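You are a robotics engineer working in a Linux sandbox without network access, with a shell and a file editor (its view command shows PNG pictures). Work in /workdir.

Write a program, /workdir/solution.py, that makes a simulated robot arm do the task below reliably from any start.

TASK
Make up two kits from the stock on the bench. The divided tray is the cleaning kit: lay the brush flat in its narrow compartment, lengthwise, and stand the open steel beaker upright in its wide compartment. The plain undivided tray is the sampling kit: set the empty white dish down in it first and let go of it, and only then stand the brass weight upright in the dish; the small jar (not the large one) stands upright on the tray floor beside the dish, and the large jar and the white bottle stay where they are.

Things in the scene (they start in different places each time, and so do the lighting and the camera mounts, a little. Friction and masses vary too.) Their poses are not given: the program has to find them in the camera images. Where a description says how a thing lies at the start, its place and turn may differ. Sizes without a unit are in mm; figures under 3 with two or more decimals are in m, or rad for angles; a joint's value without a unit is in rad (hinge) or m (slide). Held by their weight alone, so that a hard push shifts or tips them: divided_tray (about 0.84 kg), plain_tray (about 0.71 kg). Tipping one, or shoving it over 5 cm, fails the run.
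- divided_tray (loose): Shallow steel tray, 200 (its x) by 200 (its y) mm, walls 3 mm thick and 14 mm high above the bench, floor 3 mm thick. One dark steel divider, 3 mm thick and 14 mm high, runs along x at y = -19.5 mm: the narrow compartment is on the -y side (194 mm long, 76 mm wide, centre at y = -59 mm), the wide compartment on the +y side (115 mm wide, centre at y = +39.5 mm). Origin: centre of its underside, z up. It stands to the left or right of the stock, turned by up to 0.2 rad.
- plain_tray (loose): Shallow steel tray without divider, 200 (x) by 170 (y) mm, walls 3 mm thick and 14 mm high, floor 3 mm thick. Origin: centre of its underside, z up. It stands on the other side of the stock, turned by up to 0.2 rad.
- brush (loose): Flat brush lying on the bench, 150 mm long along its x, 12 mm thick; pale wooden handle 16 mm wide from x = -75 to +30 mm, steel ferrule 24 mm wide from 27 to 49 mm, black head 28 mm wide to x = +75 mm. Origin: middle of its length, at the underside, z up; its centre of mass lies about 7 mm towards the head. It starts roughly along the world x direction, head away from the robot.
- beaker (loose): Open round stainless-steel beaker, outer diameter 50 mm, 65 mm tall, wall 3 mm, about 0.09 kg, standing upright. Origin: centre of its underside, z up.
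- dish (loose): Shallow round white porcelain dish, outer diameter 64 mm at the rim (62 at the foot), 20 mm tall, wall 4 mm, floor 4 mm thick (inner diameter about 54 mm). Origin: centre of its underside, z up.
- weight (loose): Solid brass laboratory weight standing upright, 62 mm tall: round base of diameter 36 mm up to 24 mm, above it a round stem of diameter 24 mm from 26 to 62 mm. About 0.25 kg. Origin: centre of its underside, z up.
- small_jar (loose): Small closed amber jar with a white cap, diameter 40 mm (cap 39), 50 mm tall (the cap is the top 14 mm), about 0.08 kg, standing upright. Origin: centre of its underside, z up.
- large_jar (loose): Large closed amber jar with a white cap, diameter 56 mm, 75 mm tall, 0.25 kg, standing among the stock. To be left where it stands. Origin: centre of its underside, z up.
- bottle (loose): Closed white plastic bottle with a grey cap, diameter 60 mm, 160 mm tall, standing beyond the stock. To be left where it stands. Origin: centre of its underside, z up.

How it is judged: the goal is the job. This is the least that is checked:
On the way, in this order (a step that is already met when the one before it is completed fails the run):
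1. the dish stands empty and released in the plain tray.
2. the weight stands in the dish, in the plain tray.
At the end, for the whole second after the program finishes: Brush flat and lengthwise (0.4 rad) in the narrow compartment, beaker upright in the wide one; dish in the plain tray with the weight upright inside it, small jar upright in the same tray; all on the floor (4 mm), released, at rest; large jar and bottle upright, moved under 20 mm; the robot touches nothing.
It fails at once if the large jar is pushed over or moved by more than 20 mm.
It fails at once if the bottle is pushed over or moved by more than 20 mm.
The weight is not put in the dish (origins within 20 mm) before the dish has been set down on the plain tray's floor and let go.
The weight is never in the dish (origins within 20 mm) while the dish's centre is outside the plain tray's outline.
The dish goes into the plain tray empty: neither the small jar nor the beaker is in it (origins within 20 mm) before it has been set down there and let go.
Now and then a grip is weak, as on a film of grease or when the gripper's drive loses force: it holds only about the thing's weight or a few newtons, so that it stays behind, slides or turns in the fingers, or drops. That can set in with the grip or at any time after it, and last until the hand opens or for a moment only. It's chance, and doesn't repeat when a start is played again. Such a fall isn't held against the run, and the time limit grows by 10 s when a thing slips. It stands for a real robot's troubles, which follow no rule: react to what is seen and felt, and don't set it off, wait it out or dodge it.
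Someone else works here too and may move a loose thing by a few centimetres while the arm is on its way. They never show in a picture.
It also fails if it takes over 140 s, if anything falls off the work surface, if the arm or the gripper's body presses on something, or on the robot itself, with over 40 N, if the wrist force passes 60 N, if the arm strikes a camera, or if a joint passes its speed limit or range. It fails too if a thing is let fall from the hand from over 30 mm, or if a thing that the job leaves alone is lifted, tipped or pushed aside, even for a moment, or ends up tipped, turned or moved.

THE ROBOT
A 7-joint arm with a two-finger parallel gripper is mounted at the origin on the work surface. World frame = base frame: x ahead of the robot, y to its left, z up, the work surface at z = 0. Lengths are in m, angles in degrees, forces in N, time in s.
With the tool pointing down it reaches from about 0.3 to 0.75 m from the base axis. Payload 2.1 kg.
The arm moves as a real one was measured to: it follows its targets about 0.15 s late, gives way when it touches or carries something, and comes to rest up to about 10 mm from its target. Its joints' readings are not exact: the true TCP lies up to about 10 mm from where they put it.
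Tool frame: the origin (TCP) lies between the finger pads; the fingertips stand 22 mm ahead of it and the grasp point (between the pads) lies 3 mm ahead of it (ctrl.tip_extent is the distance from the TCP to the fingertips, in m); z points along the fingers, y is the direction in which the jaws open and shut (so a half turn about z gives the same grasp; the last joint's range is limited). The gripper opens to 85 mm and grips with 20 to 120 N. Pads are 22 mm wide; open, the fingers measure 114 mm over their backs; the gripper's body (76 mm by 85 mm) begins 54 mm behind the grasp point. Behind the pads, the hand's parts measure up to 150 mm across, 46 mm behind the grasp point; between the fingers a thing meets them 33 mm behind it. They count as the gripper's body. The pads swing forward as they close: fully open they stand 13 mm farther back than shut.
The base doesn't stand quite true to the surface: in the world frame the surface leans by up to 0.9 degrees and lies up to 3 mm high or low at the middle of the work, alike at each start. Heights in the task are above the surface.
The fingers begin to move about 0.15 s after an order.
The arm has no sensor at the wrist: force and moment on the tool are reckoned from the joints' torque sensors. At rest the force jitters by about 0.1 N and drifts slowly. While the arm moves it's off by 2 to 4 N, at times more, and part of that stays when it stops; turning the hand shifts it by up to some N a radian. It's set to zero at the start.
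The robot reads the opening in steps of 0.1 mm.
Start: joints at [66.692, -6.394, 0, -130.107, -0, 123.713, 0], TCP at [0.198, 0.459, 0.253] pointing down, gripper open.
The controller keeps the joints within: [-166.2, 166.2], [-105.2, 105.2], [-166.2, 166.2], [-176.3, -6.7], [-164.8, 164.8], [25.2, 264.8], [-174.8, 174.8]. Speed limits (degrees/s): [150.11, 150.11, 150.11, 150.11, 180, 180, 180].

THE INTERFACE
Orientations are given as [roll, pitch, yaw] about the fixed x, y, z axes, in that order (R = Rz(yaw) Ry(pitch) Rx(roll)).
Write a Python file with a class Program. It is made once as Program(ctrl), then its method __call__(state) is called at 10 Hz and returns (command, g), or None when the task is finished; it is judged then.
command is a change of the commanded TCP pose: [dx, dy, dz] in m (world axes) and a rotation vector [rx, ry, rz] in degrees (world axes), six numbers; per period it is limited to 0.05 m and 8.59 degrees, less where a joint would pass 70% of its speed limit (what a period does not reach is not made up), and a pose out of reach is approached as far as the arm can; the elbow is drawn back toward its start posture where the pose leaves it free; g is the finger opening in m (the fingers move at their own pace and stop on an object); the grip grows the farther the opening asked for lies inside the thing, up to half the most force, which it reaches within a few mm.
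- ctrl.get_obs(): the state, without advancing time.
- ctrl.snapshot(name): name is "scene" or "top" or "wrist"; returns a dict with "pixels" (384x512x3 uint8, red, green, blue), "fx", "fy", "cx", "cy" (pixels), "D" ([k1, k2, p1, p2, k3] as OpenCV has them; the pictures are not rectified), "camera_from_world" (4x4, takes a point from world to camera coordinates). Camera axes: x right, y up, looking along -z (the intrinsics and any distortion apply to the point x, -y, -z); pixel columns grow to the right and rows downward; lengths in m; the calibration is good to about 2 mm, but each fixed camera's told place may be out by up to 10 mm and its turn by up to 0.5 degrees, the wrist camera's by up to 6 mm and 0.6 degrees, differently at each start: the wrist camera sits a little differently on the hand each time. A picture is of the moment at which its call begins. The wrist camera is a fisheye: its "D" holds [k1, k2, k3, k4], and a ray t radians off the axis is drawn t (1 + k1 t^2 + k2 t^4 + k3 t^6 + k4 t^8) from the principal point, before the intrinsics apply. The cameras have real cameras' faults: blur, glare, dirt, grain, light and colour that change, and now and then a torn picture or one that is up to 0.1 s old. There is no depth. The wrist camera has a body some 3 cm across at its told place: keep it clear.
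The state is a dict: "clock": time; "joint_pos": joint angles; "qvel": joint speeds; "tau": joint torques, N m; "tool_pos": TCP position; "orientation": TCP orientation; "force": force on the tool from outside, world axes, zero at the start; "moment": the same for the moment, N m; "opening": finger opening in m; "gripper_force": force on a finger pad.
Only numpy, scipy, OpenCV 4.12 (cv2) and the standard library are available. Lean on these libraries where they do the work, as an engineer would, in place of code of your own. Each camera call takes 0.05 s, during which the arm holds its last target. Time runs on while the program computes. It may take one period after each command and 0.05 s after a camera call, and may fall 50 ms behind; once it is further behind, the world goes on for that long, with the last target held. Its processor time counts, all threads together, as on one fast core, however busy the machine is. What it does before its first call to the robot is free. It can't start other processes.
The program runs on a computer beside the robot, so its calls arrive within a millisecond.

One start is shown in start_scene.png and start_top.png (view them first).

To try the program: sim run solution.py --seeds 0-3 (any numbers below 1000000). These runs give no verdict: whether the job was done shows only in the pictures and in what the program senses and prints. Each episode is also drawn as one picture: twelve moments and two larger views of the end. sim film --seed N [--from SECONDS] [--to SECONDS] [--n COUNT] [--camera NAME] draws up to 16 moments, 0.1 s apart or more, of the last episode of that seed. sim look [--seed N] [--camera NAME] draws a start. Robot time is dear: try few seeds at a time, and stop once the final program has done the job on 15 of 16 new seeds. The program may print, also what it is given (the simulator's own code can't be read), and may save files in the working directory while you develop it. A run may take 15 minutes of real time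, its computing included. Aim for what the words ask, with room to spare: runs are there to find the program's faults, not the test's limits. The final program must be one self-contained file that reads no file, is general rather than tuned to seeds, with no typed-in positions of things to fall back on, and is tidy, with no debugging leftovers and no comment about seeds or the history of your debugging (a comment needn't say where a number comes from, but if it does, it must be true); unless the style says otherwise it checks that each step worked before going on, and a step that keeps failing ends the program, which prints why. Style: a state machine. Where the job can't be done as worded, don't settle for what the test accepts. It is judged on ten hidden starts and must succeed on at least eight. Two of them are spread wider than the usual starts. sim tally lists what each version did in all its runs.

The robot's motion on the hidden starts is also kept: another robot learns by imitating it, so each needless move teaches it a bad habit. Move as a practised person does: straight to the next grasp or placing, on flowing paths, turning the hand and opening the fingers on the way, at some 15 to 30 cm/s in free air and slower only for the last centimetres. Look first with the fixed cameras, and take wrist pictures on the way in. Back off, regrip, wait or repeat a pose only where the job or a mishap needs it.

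View /workdir/start_scene.png

View /workdir/start_top.png

```bash
cd /workdir; ls -la; sim --help; nproc; python3 -c "import cv2,scipy,numpy,sys;print(cv2.__version__,scipy.__version__,numpy.__version__,sys.version)"; pip list 2>/dev/null
```

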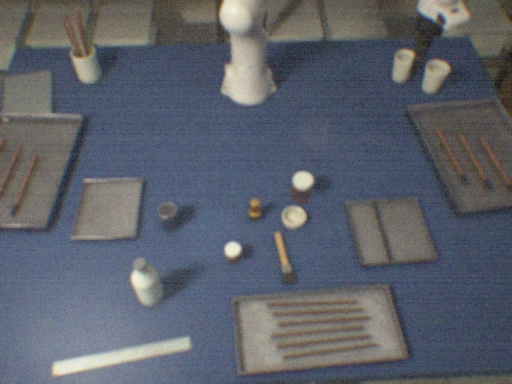

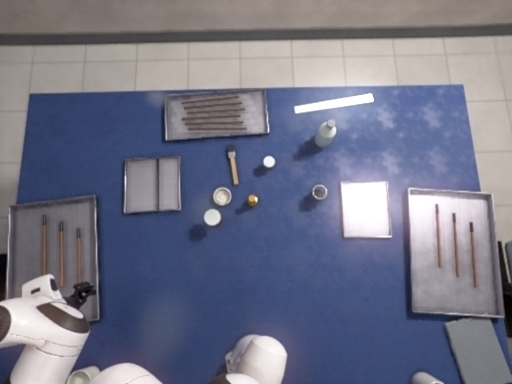

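```text
total 556
drwxr-xr-x  3 agent agent   4096 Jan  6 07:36 .
drwxr-xr-x 23 root  root    4096 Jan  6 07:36 ..
drwxr-xr-x  2 agent agent   4096 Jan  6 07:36 pics
-rw-r--r--  1 agent agent 334254 Jan  1  1970 start_scene.png
-rw-r--r--  1 agent agent 219315 Jan  1  1970 start_top.png
usage: sim [-h] {run,look,film,tally} ...

positional arguments:
  {run,look,film,tally}

options:
  -h, --help            show this help message and exit
4
4.12.0 1.16.1 2.3.5 3.13.15 (main, Aug  5 2026, 12:25:43) [GCC 15.3.0]
```

```bash
cd /workdir; for c in run look film tally; do sim $c --help; done; ls pics; python3 -c "
import cv2
for n in ['scene','top']:
    a=cv2.imread(f'start_{n}.png');print(a.shape);cv2.imwrite(f'/tmp/{n}.png',cv2.resize(a,None,fx=3,fy=3,interpolation=cv2.INTER_CUBIC))"
```

View /tmp/top.png

```text
usage: sim run [-h] [--seeds SEEDS] [--film] program

positional arguments:
  program

options:
  -h, --help     show this help message and exit
  --seeds SEEDS
  --film
usage: sim look [-h] [--seed SEED] [--camera CAMERA]

options:
  -h, --help       show this help message and exit
  --seed SEED
  --camera CAMERA
usage: sim film [-h] [--seed SEED] [--from START] [--to STOP] [--n N]
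                [--camera CAMERA]

options:
  -h, --help       show this help message and exit
  --seed SEED
  --from START
  --to STOP
  --n N
  --camera CAMERA
usage: sim tally [-h] [program]

positional arguments:
  program

options:
  -h, --help  show this help message and exit
(384, 512, 3)
(384, 512, 3)
```

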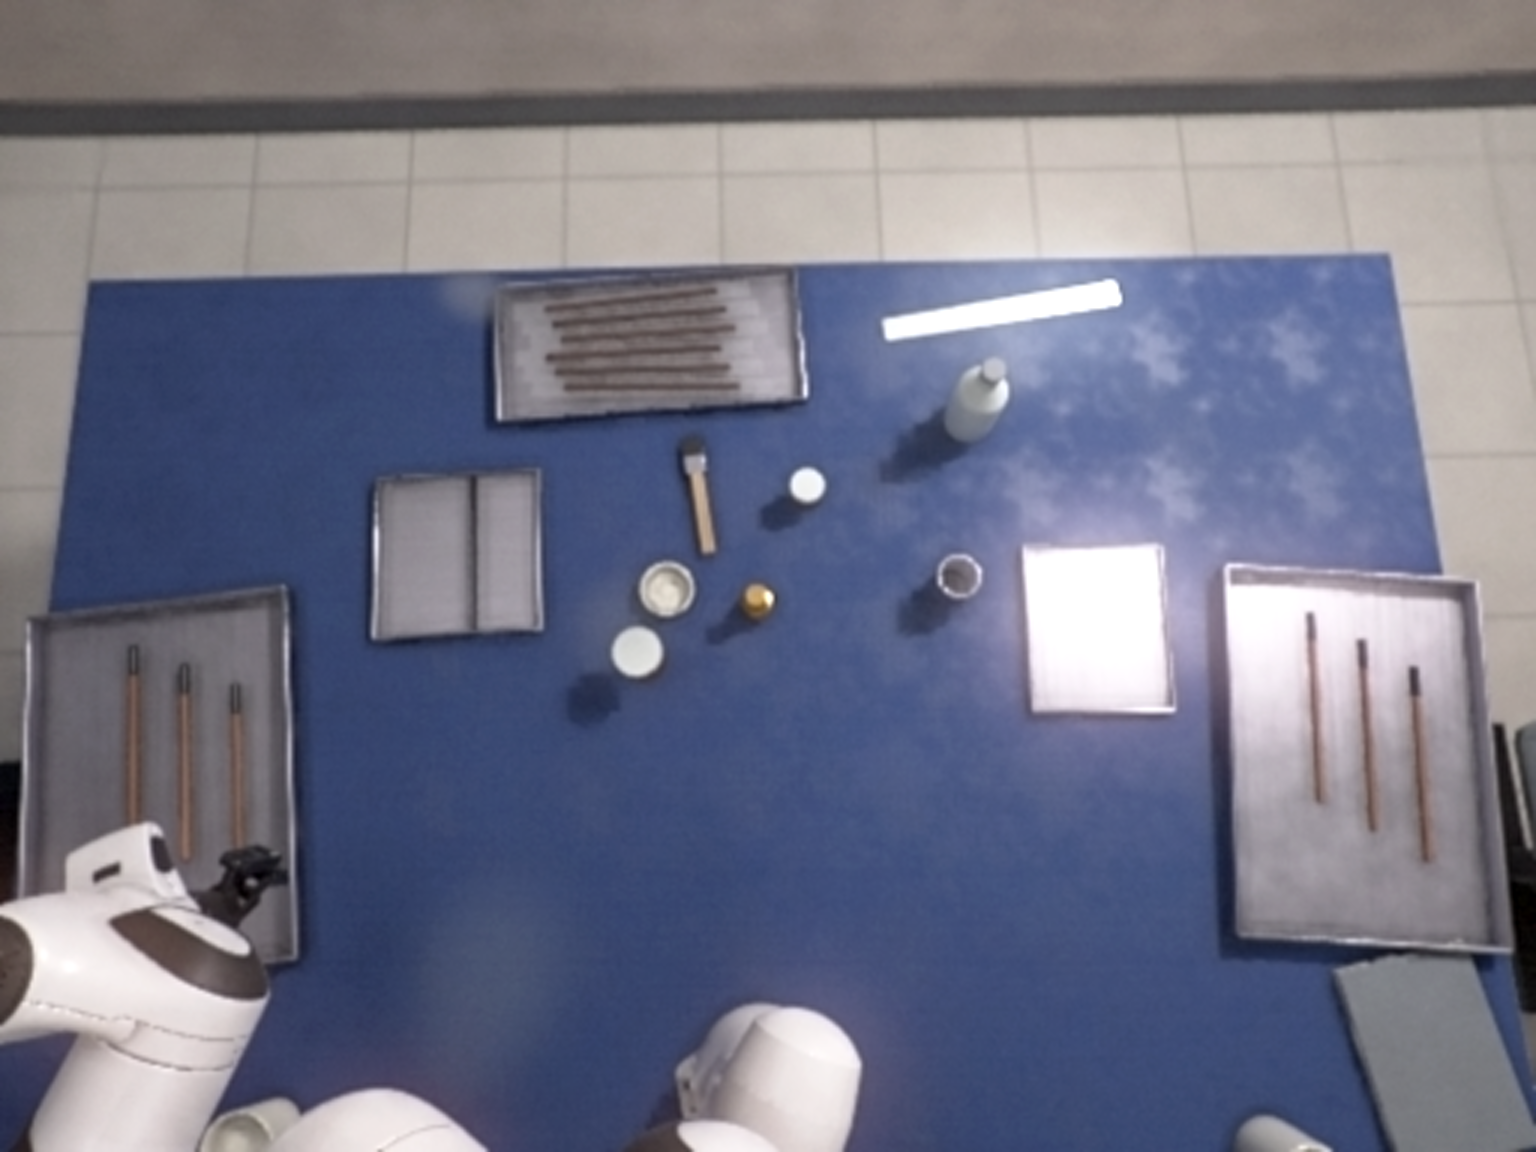

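```bash
cd /workdir; mkdir -p data; cat > probe0.py <<'E'
import pickle,os,numpy as np
class Program:
    def __init__(s,ctrl): s.c=ctrl
    def __call__(s,st):
        d={'st':st}
        for n in ['top','scene','wrist']:
            d[n]=[s.c.snapshot(n) for _ in range(3 if n!='wrist' else 1)]
        k=len(os.listdir('data'))
        import hashlib
        h=hashlib.md5(d['top'][0]['camera_from_world'].tobytes() if hasattr(d['top'][0]['camera_from_world'],'tobytes') else str(d['top'][0]['camera_from_world']).encode()).hexdigest()[:6]
        pickle.dump(d,open(f'data/s_{h}.pkl','wb'))
        print(h,st,[a for a in dir(s.c) if a[0]!='_'],s.c.tip_extent)
        np.set_printoptions(precision=4,suppress=True)
        for n in ['top','scene','wrist']:
            print(n,{k:v for k,v in d[n][0].items() if k!='pixels'}); print(np.linalg.inv(d[n][0]['camera_from_world']))
        return None
E
time sim run probe0.py --seeds 0-1; ls data pics; time sim look --seed 2
```

```text
seed 0: ran (1.65 s)
  peaks (forces smoothed over 0.04 s; joint_speed as a share of its limit): {'wrist_N': 0.05, 'joint_speed': 0.0}
  printed:
    6d55bc {'clock': 0.0, 'joint_pos': array([ 6.66921395e+01, -6.43179939e+00,  2.68385976e-04, -1.30191676e+02,
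           -9.32344477e-06,  1.23714025e+02,  2.74095969e-04]), 'qvel': array([-0.04116072, -0.00693914, -0.01404396,  0.01345691,  0.03233205,
            0.05452794,  0.00230492]), 'tau': array([-7.39834391e-03, -2.65883911e+01, -3.89375740e-02,  2.31628950e+01,
            6.65116154e-01,  2.47071733e+00,  9.73925641e-02]), 'tool_pos': array([0.19762373, 0.45870962, 0.25297675]), 'orientation': array([1.79999962e+02, 4.58518663e-02, 6.66921372e+01]), 'force': array([0., 0., 0.]), 'moment': array([-0.00223334, -0.00144461, -0.0033593 ]), 'gripper_force': 0.0, 'opening': 0.08542799999999999} ['PlanningError', 'get_obs', 'snapshot', 'tip_extent'] 0.022
    top {'fx': 351.8186666666667, 'fy': 351.8186666666667, 'cx': 255.5, 'cy': 191.5, 'D': array([-0.05,  0.06,  0.  ,  0.  ,  0.  ]), 'camera_from_world': array([[-0.0268, -0.9996,  0.0078, -0.0079],
           [ 0.9768, -0.0245,  0.2128, -0.5401],
           [-0.2125,  0.0133,  0.9771, -1.127 ],
           [ 0.    ,  0.    ,  0.    ,  1.    ]])}
    [[-0.0268  0.9768 -0.2125  0.2878]
     [-0.9996 -0.0245  0.0133 -0.0061]
     [ 0.0078  0.2128  0.9771  1.2161]
     [ 0.      0.      0.      1.    ]]
    scene {'fx': 473.4933333333333, 'fy': 473.4933333333333, 'cx': 251.12666666666664, 'cy': 210.38, 'D': array([0.0107, 0.    , 0.    , 0.    , 0.    ]), 'camera_from_world': array([[ 0.0662,  0.9978, -0.0028, -0.0311],
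           [-0.82  ,  0.056 ,  0.5696,  0.4107],
           [ 0.5685, -0.0355,  0.8219, -1.604 ],
           [ 0.    ,  0.    ,  0.    ,  1.    ]])}
    [[ 0.0662 -0.82    0.5685  1.2507]
     [ 0.9978  0.056  -0.0355 -0.0489]
     [-0.0028  0.5696  0.8219  1.0843]
     [ 0.      0.      0.      1.    ]]
    wrist {'fx': 335.44000000000005, 'fy': 335.20000000000005, 'cx': 255.5, 'cy': 191.5, 'D': array([-0.012,  0.   ,  0.   ,  0.   ]), 'camera_from_world': array([[-0.9186,  0.3953, -0.0004,  0.0229],
           [-0.3755, -0.873 , -0.3113,  0.5147],
           [-0.1234, -0.2858,  0.9503, -0.2245],
           [ 0.    ,  0.    ,  0.    ,  1.    ]])}
    [[-0.9186 -0.3755 -0.1234  0.1866]
     [ 0.3953 -0.873  -0.2858  0.3761]
     [-0.0004 -0.3113  0.9503  0.3735]
     [ 0.      0.      0.      1.    ]]
seed 1: ran (1.65 s)
  peaks (forces smoothed over 0.04 s; joint_speed as a share of its limit): {'wrist_N': 0.05, 'joint_speed': 0.0}
  printed:
    279443 {'clock': 0.0, 'joint_pos': array([ 6.66923152e+01, -6.43163838e+00,  2.33618622e-05, -1.30191851e+02,
            4.03086032e-05,  1.23714490e+02, -7.31806152e-05]), 'qvel': array([-0.03579593,  0.00668548,  0.05595005,  0.0451947 ,  0.03693721,
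            0.02668053,  0.0128155 ]), 'tau': array([ 4.26278576e-04, -2.65301685e+01, -1.09478368e-02,  2.32322026e+01,
            7.16980127e-01,  2.49307890e+00,  9.64809544e-02]), 'tool_pos': array([0.19762435, 0.45871005, 0.25297467]), 'orientation': array([-1.79999969e+02,  4.57230438e-02,  6.66923892e+01]), 'force': array([0., 0., 0.]), 'moment': array([ 0.00331499, -0.00758455,  0.00224397]), 'gripper_force': 0.0, 'opening': 0.08542799999999999} ['PlanningError', 'get_obs', 'snapshot', 'tip_extent'] 0.022
    top {'fx': 351.8186666666667, 'fy': 351.8186666666667, 'cx': 255.5, 'cy': 191.5, 'D': array([-0.05,  0.06,  0.  ,  0.  ,  0.  ]), 'camera_from_world': array([[-0.0383, -0.9993, -0.002 ,  0.0187],
           [ 0.9747, -0.0378,  0.2202, -0.5302],
           [-0.2201,  0.0065,  0.9755, -1.1452],
           [ 0.    ,  0.    ,  0.    ,  1.    ]])}
    [[-0.0383  0.9747 -0.2201  0.2654]
     [-0.9993 -0.0378  0.0065  0.0062]
     [-0.002   0.2202  0.9755  1.2339]
     [ 0.      0.      0.      1.    ]]
    scene {'fx': 473.4933333333333, 'fy': 473.4933333333333, 'cx': 251.12666666666664, 'cy': 210.38, 'D': array([0.0107, 0.    , 0.    , 0.    , 0.    ]), 'camera_from_world': array([[ 0.1036,  0.9946, -0.002 , -0.0588],
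           [-0.8098,  0.0855,  0.5804,  0.4174],
           [ 0.5774, -0.0586,  0.8143, -1.5776],
           [ 0.    ,  0.    ,  0.    ,  1.    ]])}
    [[ 0.1036 -0.8098  0.5774  1.2551]
     [ 0.9946  0.0855 -0.0586 -0.0696]
     [-0.002   0.5804  0.8143  1.0423]
     [ 0.      0.      0.      1.    ]]
    wrist {'fx': 335.44000000000005, 'fy': 335.20000000000005, 'cx': 255.5, 'cy': 191.5, 'D': array([-0.012,  0.   ,  0.   ,  0.   ]), 'camera_from_world': array([[-0.9186,  0.3953, -0.0004,  0.0229],
           [-0.3755, -0.873 , -0.3113,  0.5147],
           [-0.1234, -0.2858,  0.9503, -0.2245],
           [ 0.    ,  0.    ,  0.    ,  1.    ]])}
    [[-0.9186 -0.3755 -0.1234  0.1866]
     [ 0.3953 -0.873  -0.2858  0.3761]
     [-0.0004 -0.3113  0.9503  0.3735]
     [ 0.      0.      0.      1.    ]]
2 run
data:
s_279443.pkl
s_6d55bc.pkl

pics:
picture: /workdir/pics/look_1.png

real	0m6.677s
user	0m0.044s
sys	0m0.000s

real	0m2.519s
user	0m0.041s
sys	0m0.017s
```

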